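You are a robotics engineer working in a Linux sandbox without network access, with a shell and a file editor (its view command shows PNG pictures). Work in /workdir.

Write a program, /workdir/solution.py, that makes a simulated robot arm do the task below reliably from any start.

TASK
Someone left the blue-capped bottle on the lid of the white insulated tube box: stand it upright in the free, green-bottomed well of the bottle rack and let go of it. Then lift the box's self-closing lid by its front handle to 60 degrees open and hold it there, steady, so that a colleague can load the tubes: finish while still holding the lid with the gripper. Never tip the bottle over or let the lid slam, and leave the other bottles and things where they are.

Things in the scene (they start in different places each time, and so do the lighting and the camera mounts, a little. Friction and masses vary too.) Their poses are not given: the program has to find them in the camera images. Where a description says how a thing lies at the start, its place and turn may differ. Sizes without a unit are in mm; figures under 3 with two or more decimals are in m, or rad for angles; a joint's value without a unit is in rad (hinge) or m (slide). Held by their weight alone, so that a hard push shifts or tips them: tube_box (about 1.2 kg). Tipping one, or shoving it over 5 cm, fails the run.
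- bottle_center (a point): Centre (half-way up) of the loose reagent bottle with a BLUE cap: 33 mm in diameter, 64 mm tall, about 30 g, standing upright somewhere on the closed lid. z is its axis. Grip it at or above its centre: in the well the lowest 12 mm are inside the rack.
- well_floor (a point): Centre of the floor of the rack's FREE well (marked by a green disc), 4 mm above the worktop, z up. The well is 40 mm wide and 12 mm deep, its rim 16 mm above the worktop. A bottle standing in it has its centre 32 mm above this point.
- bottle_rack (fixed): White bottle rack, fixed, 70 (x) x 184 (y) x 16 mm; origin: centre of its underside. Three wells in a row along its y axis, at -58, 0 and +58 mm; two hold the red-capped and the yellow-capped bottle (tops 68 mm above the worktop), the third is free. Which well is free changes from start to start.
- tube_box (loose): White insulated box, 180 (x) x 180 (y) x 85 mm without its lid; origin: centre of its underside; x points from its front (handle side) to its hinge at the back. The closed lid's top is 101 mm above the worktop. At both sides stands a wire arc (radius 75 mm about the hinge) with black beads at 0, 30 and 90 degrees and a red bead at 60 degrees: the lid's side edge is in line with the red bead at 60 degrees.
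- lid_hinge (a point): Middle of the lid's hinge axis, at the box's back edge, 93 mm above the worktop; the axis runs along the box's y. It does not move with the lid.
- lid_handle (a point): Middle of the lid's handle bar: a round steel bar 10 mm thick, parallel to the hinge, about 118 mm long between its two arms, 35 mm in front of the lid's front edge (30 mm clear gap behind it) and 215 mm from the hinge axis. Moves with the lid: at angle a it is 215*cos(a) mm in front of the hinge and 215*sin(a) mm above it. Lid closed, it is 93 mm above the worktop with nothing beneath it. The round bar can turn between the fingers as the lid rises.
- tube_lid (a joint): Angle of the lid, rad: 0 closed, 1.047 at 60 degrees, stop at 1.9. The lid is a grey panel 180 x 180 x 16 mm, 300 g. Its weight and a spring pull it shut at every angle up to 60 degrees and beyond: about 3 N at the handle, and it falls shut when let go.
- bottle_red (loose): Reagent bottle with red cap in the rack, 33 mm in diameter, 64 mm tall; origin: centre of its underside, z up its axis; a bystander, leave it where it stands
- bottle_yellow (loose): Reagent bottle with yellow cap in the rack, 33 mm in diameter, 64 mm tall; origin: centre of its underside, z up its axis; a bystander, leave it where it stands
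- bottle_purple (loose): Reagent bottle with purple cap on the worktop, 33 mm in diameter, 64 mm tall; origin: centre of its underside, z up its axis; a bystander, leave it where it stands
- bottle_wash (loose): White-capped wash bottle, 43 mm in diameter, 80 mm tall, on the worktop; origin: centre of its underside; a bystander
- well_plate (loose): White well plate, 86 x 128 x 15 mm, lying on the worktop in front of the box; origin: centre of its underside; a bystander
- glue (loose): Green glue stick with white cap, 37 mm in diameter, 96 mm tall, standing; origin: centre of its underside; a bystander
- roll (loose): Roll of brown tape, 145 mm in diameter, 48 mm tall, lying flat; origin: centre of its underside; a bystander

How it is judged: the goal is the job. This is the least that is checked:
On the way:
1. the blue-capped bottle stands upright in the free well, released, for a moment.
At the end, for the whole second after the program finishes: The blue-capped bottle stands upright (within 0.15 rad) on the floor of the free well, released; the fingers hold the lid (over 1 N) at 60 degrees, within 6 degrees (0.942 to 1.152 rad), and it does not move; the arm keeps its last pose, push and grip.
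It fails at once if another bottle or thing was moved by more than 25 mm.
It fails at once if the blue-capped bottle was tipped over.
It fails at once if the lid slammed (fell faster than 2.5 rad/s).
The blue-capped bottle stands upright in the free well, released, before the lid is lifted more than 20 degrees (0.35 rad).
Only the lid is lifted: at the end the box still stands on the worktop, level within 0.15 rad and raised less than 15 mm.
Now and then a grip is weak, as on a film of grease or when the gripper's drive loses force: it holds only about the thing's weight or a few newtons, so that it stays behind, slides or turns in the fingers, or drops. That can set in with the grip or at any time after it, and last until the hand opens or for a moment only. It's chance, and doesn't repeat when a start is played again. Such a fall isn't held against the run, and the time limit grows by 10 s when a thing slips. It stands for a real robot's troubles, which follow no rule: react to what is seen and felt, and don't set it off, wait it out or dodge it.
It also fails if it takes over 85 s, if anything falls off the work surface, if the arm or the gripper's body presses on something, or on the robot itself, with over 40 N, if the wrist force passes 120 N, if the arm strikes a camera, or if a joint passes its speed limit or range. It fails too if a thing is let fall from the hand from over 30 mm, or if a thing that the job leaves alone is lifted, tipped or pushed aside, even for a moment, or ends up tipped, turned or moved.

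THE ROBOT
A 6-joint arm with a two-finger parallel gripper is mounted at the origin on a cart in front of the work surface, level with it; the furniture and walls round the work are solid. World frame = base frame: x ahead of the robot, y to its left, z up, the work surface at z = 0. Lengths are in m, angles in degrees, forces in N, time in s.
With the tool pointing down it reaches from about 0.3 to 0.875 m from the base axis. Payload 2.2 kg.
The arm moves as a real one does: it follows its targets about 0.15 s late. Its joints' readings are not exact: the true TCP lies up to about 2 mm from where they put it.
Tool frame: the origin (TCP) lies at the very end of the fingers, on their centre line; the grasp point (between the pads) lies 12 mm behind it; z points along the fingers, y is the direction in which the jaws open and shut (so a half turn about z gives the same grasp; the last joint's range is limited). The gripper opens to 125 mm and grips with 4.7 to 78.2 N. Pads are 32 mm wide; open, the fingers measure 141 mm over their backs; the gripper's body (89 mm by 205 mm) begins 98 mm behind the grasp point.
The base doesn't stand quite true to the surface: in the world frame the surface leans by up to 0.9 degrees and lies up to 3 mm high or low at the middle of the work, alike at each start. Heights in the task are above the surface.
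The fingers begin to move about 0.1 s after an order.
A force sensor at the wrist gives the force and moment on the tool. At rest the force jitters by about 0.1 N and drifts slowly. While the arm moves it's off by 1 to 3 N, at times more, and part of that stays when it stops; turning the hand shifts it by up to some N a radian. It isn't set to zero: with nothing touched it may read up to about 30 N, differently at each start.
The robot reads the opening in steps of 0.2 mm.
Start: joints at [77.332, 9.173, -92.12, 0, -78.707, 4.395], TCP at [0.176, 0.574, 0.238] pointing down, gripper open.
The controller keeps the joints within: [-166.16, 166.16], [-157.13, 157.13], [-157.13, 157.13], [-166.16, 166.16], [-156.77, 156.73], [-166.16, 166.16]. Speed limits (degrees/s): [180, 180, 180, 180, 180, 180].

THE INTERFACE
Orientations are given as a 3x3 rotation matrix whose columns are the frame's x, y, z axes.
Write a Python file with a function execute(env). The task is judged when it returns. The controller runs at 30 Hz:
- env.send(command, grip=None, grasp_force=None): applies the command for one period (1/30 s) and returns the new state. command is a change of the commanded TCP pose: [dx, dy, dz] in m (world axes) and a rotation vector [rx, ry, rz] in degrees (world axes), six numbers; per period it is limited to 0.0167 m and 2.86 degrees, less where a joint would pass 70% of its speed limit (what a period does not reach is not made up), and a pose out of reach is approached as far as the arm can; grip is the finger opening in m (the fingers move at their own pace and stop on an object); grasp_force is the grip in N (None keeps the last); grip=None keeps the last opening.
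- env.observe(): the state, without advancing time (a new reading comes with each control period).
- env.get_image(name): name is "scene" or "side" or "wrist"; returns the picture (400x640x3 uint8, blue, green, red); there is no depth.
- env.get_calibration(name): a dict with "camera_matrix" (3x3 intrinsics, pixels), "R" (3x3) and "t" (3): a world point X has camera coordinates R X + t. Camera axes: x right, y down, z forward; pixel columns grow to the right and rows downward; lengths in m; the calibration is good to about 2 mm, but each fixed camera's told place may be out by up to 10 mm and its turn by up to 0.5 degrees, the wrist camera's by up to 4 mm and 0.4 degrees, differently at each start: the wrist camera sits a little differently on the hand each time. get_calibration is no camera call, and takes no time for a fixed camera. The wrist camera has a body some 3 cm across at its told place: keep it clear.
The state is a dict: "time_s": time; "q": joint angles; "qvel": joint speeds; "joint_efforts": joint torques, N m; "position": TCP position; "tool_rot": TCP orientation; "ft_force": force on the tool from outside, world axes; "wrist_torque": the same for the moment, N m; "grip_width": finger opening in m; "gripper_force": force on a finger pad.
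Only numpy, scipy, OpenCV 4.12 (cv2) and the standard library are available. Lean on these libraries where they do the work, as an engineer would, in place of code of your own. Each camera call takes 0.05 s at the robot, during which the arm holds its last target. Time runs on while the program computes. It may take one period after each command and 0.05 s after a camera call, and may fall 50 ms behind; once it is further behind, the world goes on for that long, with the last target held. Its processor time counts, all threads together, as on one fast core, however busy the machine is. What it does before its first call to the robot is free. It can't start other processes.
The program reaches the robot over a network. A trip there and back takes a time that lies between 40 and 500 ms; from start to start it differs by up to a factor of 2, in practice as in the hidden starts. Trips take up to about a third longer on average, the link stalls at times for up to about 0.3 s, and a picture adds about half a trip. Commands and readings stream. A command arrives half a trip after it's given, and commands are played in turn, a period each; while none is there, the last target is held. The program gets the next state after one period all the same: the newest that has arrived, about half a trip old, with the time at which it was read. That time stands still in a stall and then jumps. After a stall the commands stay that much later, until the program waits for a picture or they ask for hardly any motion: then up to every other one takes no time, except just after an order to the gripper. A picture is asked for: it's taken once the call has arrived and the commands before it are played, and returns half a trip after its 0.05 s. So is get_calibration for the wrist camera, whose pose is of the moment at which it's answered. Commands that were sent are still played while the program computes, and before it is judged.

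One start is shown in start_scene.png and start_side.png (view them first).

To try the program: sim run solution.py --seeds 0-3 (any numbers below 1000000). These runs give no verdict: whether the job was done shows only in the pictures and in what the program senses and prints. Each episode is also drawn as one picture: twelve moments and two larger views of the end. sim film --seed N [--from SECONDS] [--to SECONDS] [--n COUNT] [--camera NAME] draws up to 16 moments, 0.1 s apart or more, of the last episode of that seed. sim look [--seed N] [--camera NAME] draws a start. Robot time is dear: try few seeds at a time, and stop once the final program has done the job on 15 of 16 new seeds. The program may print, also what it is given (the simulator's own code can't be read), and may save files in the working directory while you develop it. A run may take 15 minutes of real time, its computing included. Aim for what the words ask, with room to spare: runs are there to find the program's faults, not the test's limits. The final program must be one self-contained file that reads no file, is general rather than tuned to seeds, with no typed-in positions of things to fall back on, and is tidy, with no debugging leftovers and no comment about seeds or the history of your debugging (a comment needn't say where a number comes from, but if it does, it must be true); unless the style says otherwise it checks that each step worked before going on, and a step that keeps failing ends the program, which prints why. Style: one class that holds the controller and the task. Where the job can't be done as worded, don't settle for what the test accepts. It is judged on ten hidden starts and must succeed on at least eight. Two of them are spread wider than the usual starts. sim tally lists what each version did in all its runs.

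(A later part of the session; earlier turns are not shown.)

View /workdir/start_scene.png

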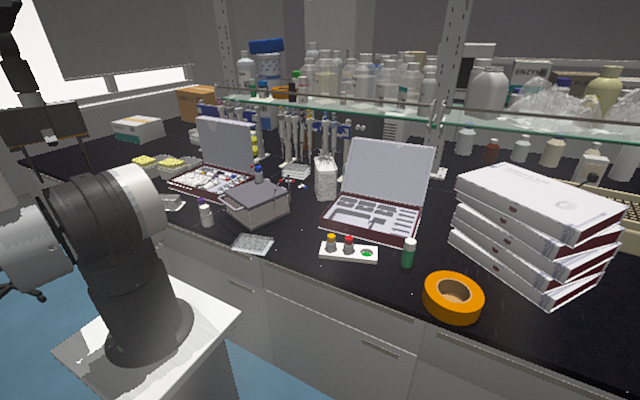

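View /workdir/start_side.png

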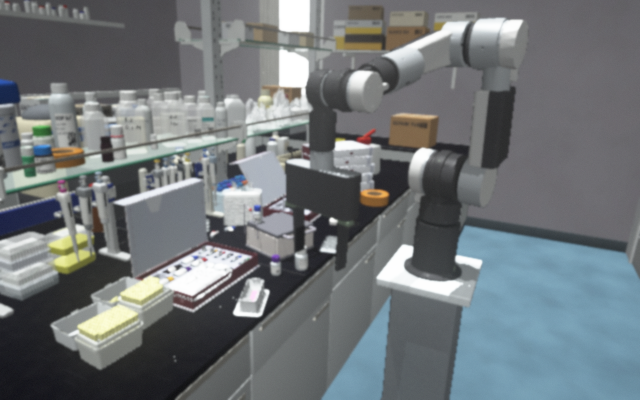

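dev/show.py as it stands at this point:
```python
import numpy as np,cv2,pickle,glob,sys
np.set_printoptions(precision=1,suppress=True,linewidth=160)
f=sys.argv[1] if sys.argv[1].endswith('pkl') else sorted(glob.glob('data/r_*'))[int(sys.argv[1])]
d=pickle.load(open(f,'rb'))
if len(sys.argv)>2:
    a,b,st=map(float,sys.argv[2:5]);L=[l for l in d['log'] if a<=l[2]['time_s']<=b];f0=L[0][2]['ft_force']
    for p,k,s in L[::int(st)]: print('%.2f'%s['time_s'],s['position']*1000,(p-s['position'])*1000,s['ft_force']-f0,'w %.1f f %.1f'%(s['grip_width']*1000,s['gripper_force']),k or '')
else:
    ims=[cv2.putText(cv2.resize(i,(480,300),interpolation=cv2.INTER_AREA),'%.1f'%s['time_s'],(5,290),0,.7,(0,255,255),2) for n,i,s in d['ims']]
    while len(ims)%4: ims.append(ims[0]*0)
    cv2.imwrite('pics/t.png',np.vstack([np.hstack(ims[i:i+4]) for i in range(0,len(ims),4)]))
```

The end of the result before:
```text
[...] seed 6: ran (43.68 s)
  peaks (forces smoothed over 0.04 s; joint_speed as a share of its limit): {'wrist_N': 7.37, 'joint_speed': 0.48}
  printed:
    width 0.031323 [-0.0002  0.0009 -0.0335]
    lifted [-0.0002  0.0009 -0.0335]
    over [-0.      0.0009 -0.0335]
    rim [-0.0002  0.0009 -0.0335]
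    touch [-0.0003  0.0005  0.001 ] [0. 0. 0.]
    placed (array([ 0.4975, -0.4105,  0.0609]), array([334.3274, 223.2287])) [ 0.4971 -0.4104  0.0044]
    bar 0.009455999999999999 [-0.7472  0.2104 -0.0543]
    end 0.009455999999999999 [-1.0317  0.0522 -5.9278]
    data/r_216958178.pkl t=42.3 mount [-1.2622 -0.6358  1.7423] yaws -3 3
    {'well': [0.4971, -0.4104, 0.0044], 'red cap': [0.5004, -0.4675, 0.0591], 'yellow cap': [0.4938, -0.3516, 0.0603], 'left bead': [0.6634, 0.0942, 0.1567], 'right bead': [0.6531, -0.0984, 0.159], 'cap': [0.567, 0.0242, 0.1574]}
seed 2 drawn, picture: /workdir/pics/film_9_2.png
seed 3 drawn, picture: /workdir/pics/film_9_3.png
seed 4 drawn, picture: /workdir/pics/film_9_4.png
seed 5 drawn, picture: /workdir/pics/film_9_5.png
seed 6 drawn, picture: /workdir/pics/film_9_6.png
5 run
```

```bash
cd /workdir; sim film --seed 3 --n 2 >/dev/null; python3 dev/show.py data/r_216931881.pkl; cp pics/t.png pics/t1.png; python3 dev/show.py data/r_216957712.pkl; for f in data/r_216957712.pkl data/r_216955533.pkl data/r_216958178.pkl; do python3 dev/show.py $f 1.5 4.2 3; echo; done; python3 dev/show.py data/r_216957712.pkl 17 20 2
```

View /workdir/pics/t1.png

View /workdir/pics/t.png

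```text
1.52 [413.7 240.6 297.7] [ 58.5 -89.7   5.6] [0. 0. 0.] w 125.1 f 0.0 
1.62 [437.4 204.3 302.8] [ 57.  -84.5   6. ] [-1.3 -1.2  1.2] w 125.1 f 0.0 
1.72 [461.6 170.8 309.7] [ 53.3 -79.7   4.1] [-0.4  0.3  1.5] w 125.1 f 0.0 
1.82 [484.  138.7 315.2] [ 49.2 -73.3   3.2] [1.6 2.9 1.4] w 125.1 f 0.0 
1.92 [505.  108.8 320.3] [ 44.1 -65.6   2. ] [2.5 1.3 2.3] w 125.1 f 0.0 
2.02 [524.   81.7 325. ] [ 38.  -56.6   0.6] [-0.9  2.2  2.8] w 125.1 f 0.0 
2.12 [540.8  57.8 329. ] [ 31.  -46.3  -1. ] [-0.6  2.1  3.6] w 125.1 f 0.0 
2.22 [554.8  37.6 332.3] [ 23.1 -34.7  -2.8] [0.6 2.7 2.4] w 125.1 f 0.0 
2.32 [565.9  21.8 334.8] [ 14.1 -21.8  -4.8] [-0.2  3.4  2. ] w 125.1 f 0.0 
2.42 [574.3  11.5 336.9] [  5.7 -11.5  -6.9] [1.  2.  1.3] w 125.1 f 0.0 
2.52 [579.1   6.6 338.1] [ 0.9 -6.6 -8.1] [1.  2.2 2. ] w 125.1 f 0.0 
2.62 [580.6   5.9 338.6] [-0.6 -5.9 -8.6] [0.8 2.6 1.9] w 125.1 f 0.0 
2.72 [581.2   6.  338.9] [-1.2 -6.  -8.9] [0.4 3.3 2. ] w 125.1 f 0.0 
2.82 [581.6   6.  339.1] [-1.6 -6.  -9.1] [0.5 3.2 1.9] w 125.1 f 0.0 
2.92 [581.8   5.8 339.1] [-0.4 -0.8 -1.4] [0.7 3.3 1.8] w 125.1 f 0.0 
3.02 [581.9   5.6 339. ] [-1.4 -3.8 -6.2] [0.3 3.3 1.7] w 125.1 f 0.0 
3.12 [582.    5.  338.5] [-2.  -5.  -8.5] [0.2 3.7 2.5] w 125.1 f 0.0 
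3.22 [581.9   2.6 335.7] [-1.9 -2.6 -5.7] [1.1 3.6 2.2] w 125.1 f 0.0 
3.32 [581.7   0.1 332.4] [-1.7 -0.1 -2.4] [1.4 2.5 2.1] w 125.1 f 0.0 
3.42 [581.2  -0.7 330.9] [-1.2  0.7 -0.9] [0.9 2.9 1.7] w 125.1 f 0.0 
3.52 [581.1  -0.7 330.7] [-1.1  0.7 -0.7] [0.7 3.1 2. ] w 125.1 f 0.0 
3.93 [580.6  -0.7 330. ] [-3.2 -4.2 -0. ] [0.9 3.  1.9] w 125.1 f 0.0 
3.97 [580.7  -0.8 330. ] [-10.3 -17.8  -0. ] [0.8 3.1 1.9] w 125.1 f 0.0 
3.97 [580.7  -0.8 330. ] [-21.2 -38.7  -0. ] [0.8 3.1 1.9] w 125.1 f 0.0 

1.50 [403.8 256.1 295.9] [  68.3 -105.2    7.4] [0. 0. 0.] w 125.1 f 0.0 
1.60 [427.4 219.3 300.2] [ 67.  -99.6   8.6] [ 1.5  2.7 -3.6] w 125.1 f 0.0 
1.70 [451.7 184.6 307.1] [ 63.2 -93.5   6.8] [ 0.1  0.7 -0.5] w 125.1 f 0.0 
1.80 [474.9 151.8 313. ] [ 58.4 -86.4   5.4] [ 0.7 -1.7 -1.6] w 125.1 f 0.0 
1.90 [496.5 121.  318.3] [ 52.6 -77.8   4.1] [ 1.7 -0.2 -1.2] w 125.1 f 0.0 
2.00 [516.4  92.6 323.1] [ 45.7 -67.5   2.5] [ 1.9 -0.4  0.8] w 125.1 f 0.0 
2.09 [532.7  69.3 327. ] [ 39.1 -57.8   0.9] [ 3.2 -0.4  0.8] w 125.1 f 0.0 
2.20 [549.3  45.5 331. ] [ 28.6 -42.6  -1.5] [ 1.1  0.1 -0.8] w 125.1 f 0.0 
2.30 [561.7  27.8 333.9] [ 18.3 -27.8  -3.9] [ 1.6 -1.5 -0.8] w 125.1 f 0.0 
2.40 [571.1  15.  336.2] [  8.9 -15.   -6.2] [ 0.8 -2.4 -0.5] w 125.1 f 0.0 
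2.50 [577.6   8.  337.8] [ 2.4 -8.  -7.8] [ 1.8 -1.2 -0.3] w 125.1 f 0.0 
2.60 [580.1   6.  338.4] [-0.1 -6.  -8.4] [ 1.7 -0.5 -0.7] w 125.1 f 0.0 
2.70 [581.    6.  338.8] [-1.  -6.  -8.8] [ 1.4 -0.3 -0.9] w 125.1 f 0.0 
2.80 [581.4   6.  339. ] [-1.4 -6.  -9. ] [ 1.2 -0.2 -0.9] w 125.1 f 0.0 
2.90 [581.7   5.9 339.1] [-0.2 -0.2 -0.4] [ 1.2 -0.2 -0.9] w 125.1 f 0.0 
3.00 [581.9   5.7 339.1] [-1.  -2.7 -4.5] [ 1.4 -0.6 -0.9] w 125.1 f 0.0 
3.10 [582.    5.5 339.1] [-1.9 -5.2 -8.7] [ 1.1  0.  -0.7] w 125.1 f 0.0 
3.20 [582.1   4.5 338.1] [-2.1 -4.5 -8.1] [ 1.6 -0.3  0.4] w 125.1 f 0.0 
3.30 [581.8   1.8 334.7] [-1.8 -1.8 -4.7] [ 1.  -0.3  0.5] w 125.1 f 0.0 
3.40 [581.5  -0.3 331.8] [-1.5  0.3 -1.8] [ 1.1 -0.7 -1.2] w 125.1 f 0.0 
3.50 [581.2  -0.8 330.8] [-1.2  0.8 -0.8] [ 1.3 -0.5 -1.3] w 125.1 f 0.0 
4.01 [580.7  -0.8 330. ] [-1.   0.2 -0. ] [ 1.4 -0.4 -0.9] w 125.1 f 0.0 
4.11 [580.7  -0.8 330. ] [-5.1 -7.8 -0. ] [ 1.3 -0.3 -0.7] w 125.1 f 0.0 

1.50 [352.2 327.5 281.7] [ 119.9 -176.6   21.6] [0. 0. 0.] w 125.1 f 0.0 
1.60 [377.6 293.4 288.5] [ 116.9 -173.6   20.3] [ 1.  -1.2  2.1] w 125.1 f 0.0 
1.70 [403.2 257.8 294.8] [ 111.8 -166.7   19.1] [2.4 0.8 1. ] w 125.1 f 0.0 
1.80 [427.  221.1 299.2] [ 106.3 -155.7   19.2] [ 4.3  1.  -0.6] w 125.1 f 0.0 
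1.90 [451.4 186.4 306.1] [  97.7 -143.2   16.3] [ 2.9 -0.4  0.5] w 125.1 f 0.0 
2.00 [474.7 153.7 311.9] [  87.3 -128.6   13.6] [ 4.9 -1.2 -0. ] w 125.1 f 0.0 
2.10 [496.5 122.9 317.2] [  75.3 -111.4   10.8] [ 3.3 -0.8  0.5] w 125.1 f 0.0 
2.20 [516.5  94.5 321.9] [ 61.4 -91.6   7.5] [ 3.8 -1.4 -2. ] w 125.1 f 0.0 
2.30 [534.4  69.2 326.2] [ 45.6 -69.2   3.8] [ 4.3 -0.8  1.2] w 125.1 f 0.0 
2.40 [549.7  47.5 329.7] [ 30.3 -47.5   0.3] [ 4.4 -1.6 -1.4] w 125.1 f 0.0 
2.50 [562.1  29.8 332.6] [ 17.9 -29.8  -2.6] [ 5.2 -4.2  1.7] w 125.1 f 0.0 
2.60 [571.5  16.9 334.8] [  8.5 -16.9  -4.8] [ 4.6 -3.3  1.6] w 125.1 f 0.0 
2.69 [577.5   9.7 336.8] [ 2.5 -9.7 -6.8] [ 4.4 -2.8  0.8] w 125.1 f 0.0 
2.79 [580.2   6.8 338. ] [-0.2 -6.8 -8. ] [ 4.3 -2.8  0.8] w 125.1 f 0.0 
2.90 [581.1   6.3 338.7] [-1.1 -6.3 -8.7] [ 3.8 -2.4  0.4] w 125.1 f 0.0 
3.00 [581.5   6.2 339. ] [-1.5 -6.2 -9. ] [ 4.  -2.3  0.6] w 125.1 f 0.0 
3.09 [581.7   6.  339.1] [-0.1 -0.2 -0.4] [ 4.2 -2.1  0.6] w 125.1 f 0.0 
3.20 [581.9   5.8 339.1] [-1.  -2.7 -4.5] [ 4.2 -2.   0.8] w 125.1 f 0.0 
3.30 [582.    5.5 339. ] [-1.9 -5.3 -8.7] [ 4.1 -2.1  0.8] w 125.1 f 0.0 
3.40 [582.1   4.5 338.1] [-2.1 -4.5 -8.1] [ 3.8 -1.6  1.5] w 125.1 f 0.0 
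3.50 [581.8   1.8 334.7] [-1.8 -1.8 -4.7] [ 4.3 -2.3  0.5] w 125.1 f 0.0 
3.59 [581.6  -0.3 332. ] [-1.6  0.3 -2. ] [ 3.9 -2.8  0.5] w 125.1 f 0.0 
3.70 [581.2  -0.9 330.8] [-1.2  0.9 -0.8] [ 3.9 -2.2  0.4] w 125.1 f 0.0 
3.80 [581.1  -0.8 330.6] [-1.1  0.8 -0.6] [ 3.9 -2.1  0.6] w 125.1 f 0.0 

17.00 [661.1   2.8 122.9] [-0.8  0.7 -0.6] [0. 0. 0.] w 60.1 f 0.0 {'grip': 0.0, 'grasp_force': 20}
17.07 [661.    2.8 122.7] [-0.7  0.6 -0.4] [ 0.2  0.  -0.1] w 60.1 f 0.0 {'grip': 0.0, 'grasp_force': 20}
17.13 [660.9   2.7 122.6] [-0.7  0.7 -0.3] [ 0.1 -0.3 -0. ] w 57.9 f 0.0 {'grip': 0.0, 'grasp_force': 20}
17.20 [660.8   2.7 122.5] [-0.6  0.7 -0.2] [-0.  0.  0.] w 44.9 f 0.0 {'grip': 0.0, 'grasp_force': 20}
17.27 [660.7   2.7 122.4] [-0.5  0.7 -0.1] [-0.1 -0.2  0.2] w 31.9 f 20.0 {'grip': 0.0, 'grasp_force': 20}
17.32 [660.8   2.7 122.4] [-0.5  0.7 -0.1] [ 0.3 -0.1  0.3] w 31.9 f 20.0 
17.40 [660.8   2.7 122.4] [-0.5  0.7 -0.1] [ 0.1 -0.   0.4] w 31.9 f 20.0 
17.47 [660.8   2.8 122.4] [-0.5  0.7 -0.1] [0.1 0.  0.3] w 31.9 f 20.0 
17.74 [660.8   2.7 122.4] [-0.5  0.7  1.8] [ 0.1 -0.1  0.3] w 31.9 f 20.0 
17.81 [660.8   2.7 122.4] [-0.5  0.7  6.1] [ 0.2 -0.1  0.4] w 31.7 f 19.8 
17.88 [660.7   2.7 122.3] [-0.5  0.7 11.1] [-0.1 -0.2  0. ] w 31.3 f 13.6 
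17.93 [660.7   2.7 122.4] [-0.5  0.7 14.4] [ 0.6  0.2 -0.1] w 31.3 f 13.4 
18.01 [658.7   2.6 123.4] [ 1.6  0.8 13.9] [-0.1 -0.1 -1.4] w 31.3 f 13.3 
18.07 [658.5   2.6 127.3] [ 1.8  0.8 10. ] [ 0.1 -0.5 -0.9] w 31.3 f 13.3 
18.14 [660.3   2.7 132.8] [-0.1  0.7  4.5] [0.4 0.2 0.7] w 31.3 f 13.3 
18.21 [661.7   2.8 136.4] [-1.4  0.6  0.9] [ 0.4 -0.5  0.5] w 31.3 f 13.3 
18.27 [661.3   2.7 137.2] [-1.1  0.7  0.1] [ 0.2 -0.1 -0.4] w 31.3 f 13.3 
18.34 [660.6   2.7 136.8] [-0.3  0.7  0.5] [ 0.2 -0.3 -1. ] w 31.3 f 13.3 
18.41 [660.5   2.7 136.9] [-0.3  0.7  0.4] [-0.1 -0.4 -0.2] w 31.3 f 13.3 
18.68 [660.6   2.7 137.1] [-0.3  0.7  2.6] [ 0.1  0.  -0.5] w 31.3 f 13.3 
18.75 [660.6   2.7 137.2] [-0.4  0.7  9.1] [ 0.  -0.3 -0.4] w 31.3 f 13.3 
18.82 [660.6   2.7 137.2] [-0.4  0.7 18.4] [ 0.3  0.  -0.7] w 31.3 f 13.3 
18.88 [660.    2.7 137.9] [ 0.3  0.7 28.9] [ 0.2 -0.6 -1.1] w 31.3 f 13.3 
18.95 [659.2   2.6 141.8] [ 1.1  0.8 36.7] [ 0.1 -0.6 -2. ] w 31.3 f 13.3 
19.02 [659.5   2.7 149.5] [ 0.7  0.7 40.2] [ 0.3  0.3 -1.4] w 31.3 f 13.3 
19.08 [660.4   2.8 160.1] [-0.2  0.7 39. ] [ 0.8 -0.2 -1.1] w 31.3 f 13.3 
19.15 [661.2   2.8 171.9] [-1.   0.6 33.7] [ 1.  -0.2 -0.5] w 31.3 f 13.3 
19.21 [661.7   2.8 182.1] [-1.4  0.6 25.9] [-0.4 -0.5  0.5] w 31.3 f 13.3 
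19.28 [662.    2.8 193.8] [-2.3 -0.6 14.2] [ 0.  -0.5  0.1] w 31.3 f 13.3 
19.35 [662.2   2.9 201.7] [-4.  -3.9  6.3] [0.1 0.6 1.7] w 31.3 f 13.3 
19.42 [662.1   2.8 206.3] [-6.4 -9.3  1.7] [-0.2 -0.2  0.5] w 31.3 f 13.3 
19.48 [661.2   2.4 207.4] [ -8.8 -16.2   0.6] [ 0.4  0.4 -0.2] w 31.3 f 13.3 
19.55 [660.    0.3 207.6] [-11.8 -23.1   0.4] [ 0.6  1.  -1. ] w 31.3 f 13.3 
19.62 [658.2  -3.9 208.2] [-14.9 -29.5  -0.2] [0.9 0.8 0.2] w 31.3 f 13.3 
19.68 [654.8 -10.1 208.2] [-17.  -35.4  -0.2] [0.9 0.2 0.3] w 31.3 f 13.3 
19.75 [650.4 -18.1 208. ] [-18.7 -40.7   0. ] [-0.6  0.3 -1.5] w 31.3 f 13.3 
19.82 [646.2 -27.8 208. ] [-21.2 -45.4   0. ] [ 0.1  1.6 -0.3] w 31.3 f 13.3 
19.88 [641.3 -39.  208.2] [-23.2 -49.7  -0.2] [ 1.4 -0.7 -0.4] w 31.3 f 13.3 
19.95 [635.6 -51.4 208.4] [-25.1 -53.5  -0.4] [ 0.7 -0.  -1.3] w 31.3 f 13.3
```

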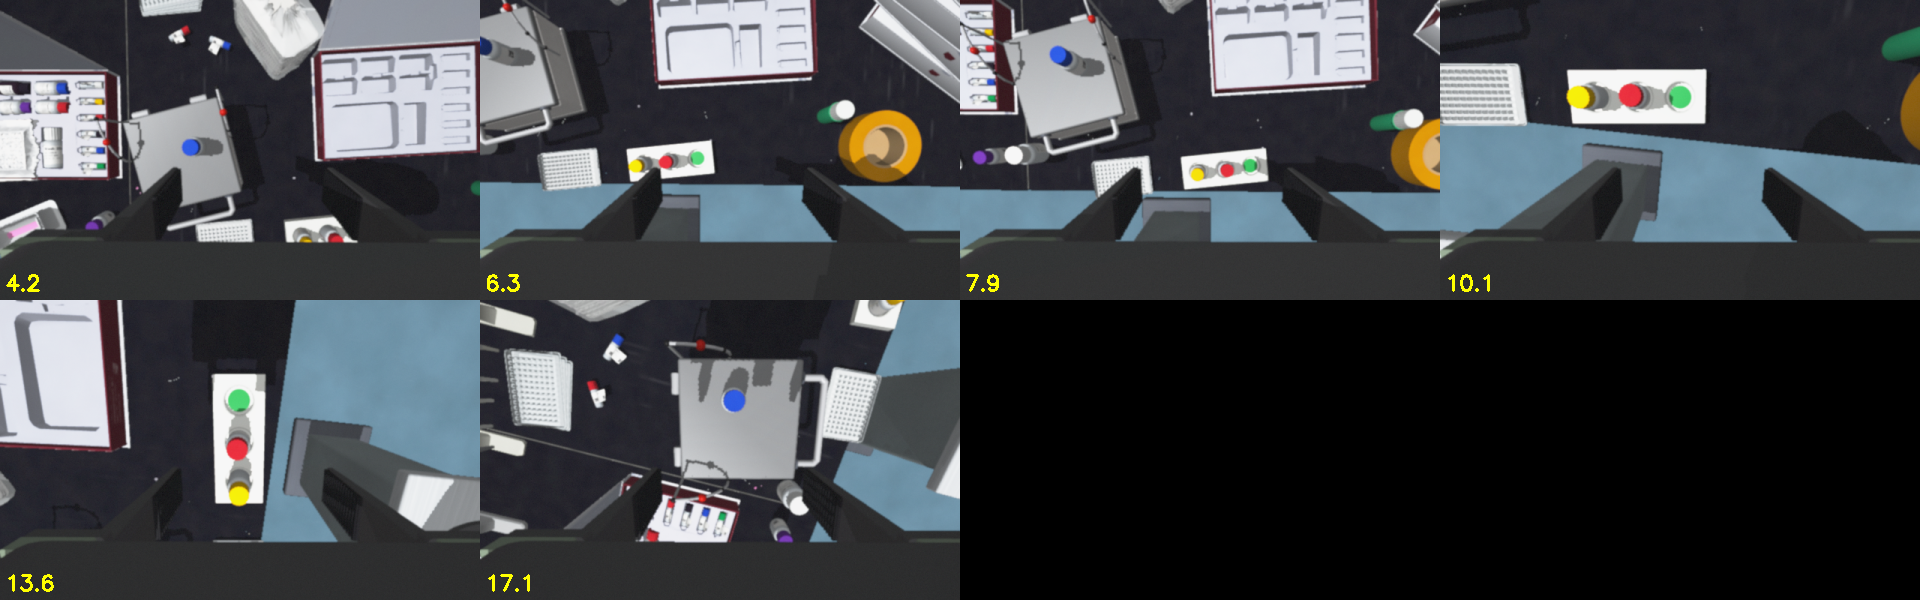

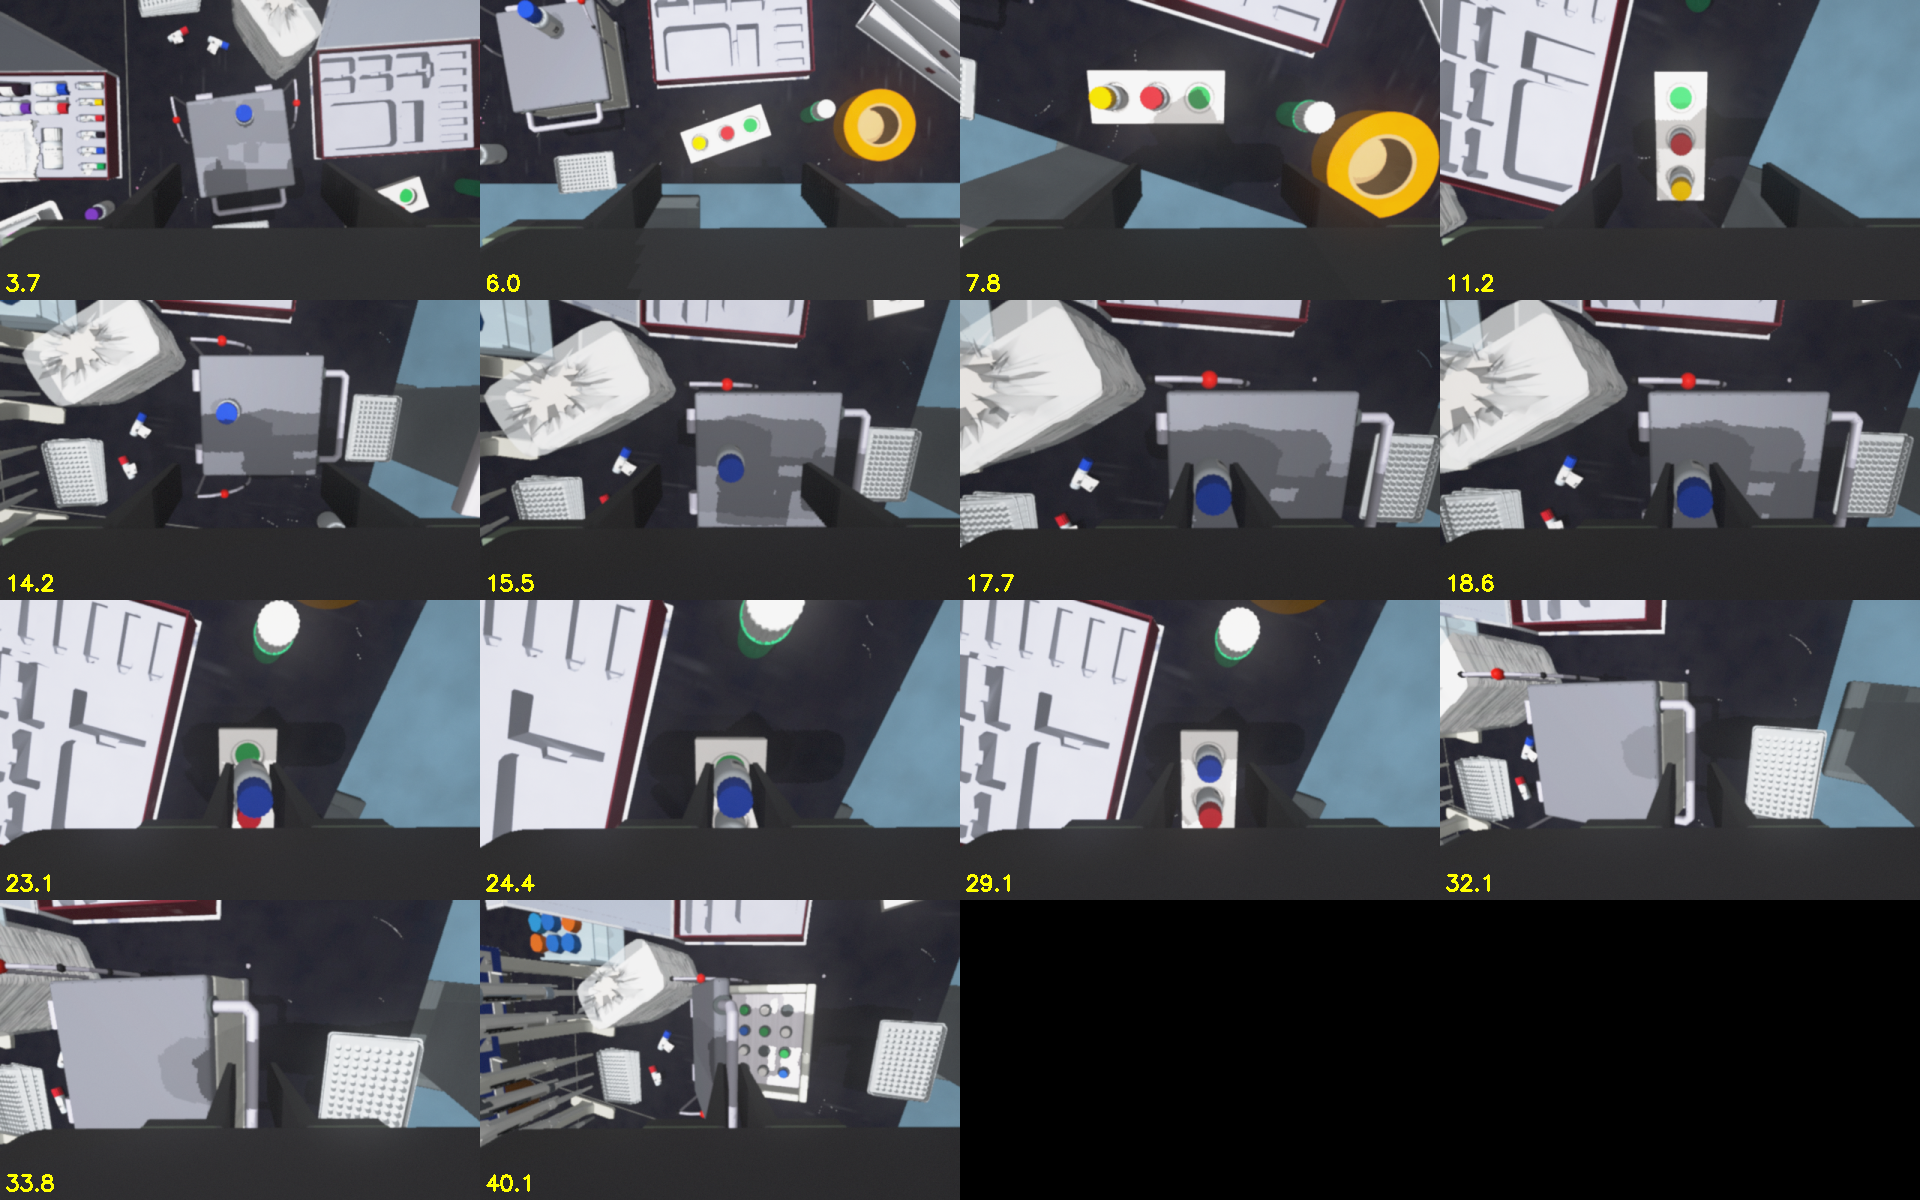

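```bash
cd /workdir; python3 - <<'E'
import pickle,glob,cv2,numpy as np
np.set_printoptions(linewidth=200)
d=pickle.load(open('data/r_216931881.pkl','rb'))
h=cv2.cvtColor(d['ims'][5][1],cv2.COLOR_BGR2HSV)
print(h[255:275,297].T);print(h[265,284:310].T);print(h[59,284:304].T)
a=[cv2.resize(d['ims'][k][1][y-50:y+50,x-50:x+50],None,fx=4,fy=4,interpolation=0) for k,x,y in[(0,142,190),(5,297,265),(5,293,60),(0,297,150)]]
for f in sorted(glob.glob('data/r_*')):
    d=pickle.load(open(f,'rb'));last=None;o=[]
    for p,k,s in d['log']:
        v=(round(s['grip_width']*1000,1),round(s['gripper_force']))
        if v!=last and v[1]>0:o.append((round(s['time_s'],2),)+v)
        last=v
    print(f,o)
d=pickle.load(open('data/r_216957712.pkl','rb'))
b=[cv2.resize(d['ims'][k][1][200:300,290:390],None,fx=4,fy=4,interpolation=2) for k in(6,7,8,9)]
cv2.imwrite('pics/t.png',np.vstack([np.hstack(a),np.hstack(b)]))
E
```

View /workdir/pics/t.png

```text
[[120 135 173 179   0   2   2   1   2   1   1   2   1   1 179 176 174 167 143 124]
 [  2   2  10  61 179 206 217 214 218 211 206 215 213 211 181 154 111  47  14   9]
 [238 241 210 142 127 147 169 192 211 221 228 228 220 174 114 101 124 170 221 235]]
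[[114 111 126 120 108 120 174 179   0   1   1   1   1   1   1   1   1 178 177 176 176 177 174 177 175 175]
 [  7   9   7   4   7   7  21  87 168 211 194 185 191 206 224 221 209 198 159 140 138 129 150 142 129 128]
 [188 189 189 191 194 190 180 194 218 230 238 241 238 228 215 197 167 121  80  62  63  65  63  63  65  64]]
[[130 120 110 168 179   0   1   1   2   1   1   1   2   0   1   1   0 177 150 120]
 [  6   6   6  10  52 141 197 209 203 208 201 208 218 207 207 177 109  30   6   6]
 [122 123 122 122 122 125 132 134 141 140 141 136 132 128 121 114 101  94  88  82]]
data/r_216889874.pkl [(18.83, 31.3, 20), (36.94, 9.5, 20)]
data/r_216931881.pkl []
data/r_216955533.pkl [(18.46, 32.1, 20), (18.49, 31.9, 20), (35.2, 9.5, 20)]
data/r_216957712.pkl [(17.27, 31.9, 20), (17.81, 31.7, 20), (17.84, 31.3, 15), (17.88, 31.3, 14), (17.91, 31.3, 13), (34.34, 9.5, 20)]
data/r_216958178.pkl [(19.36, 31.3, 20), (36.58, 9.5, 20)]
```

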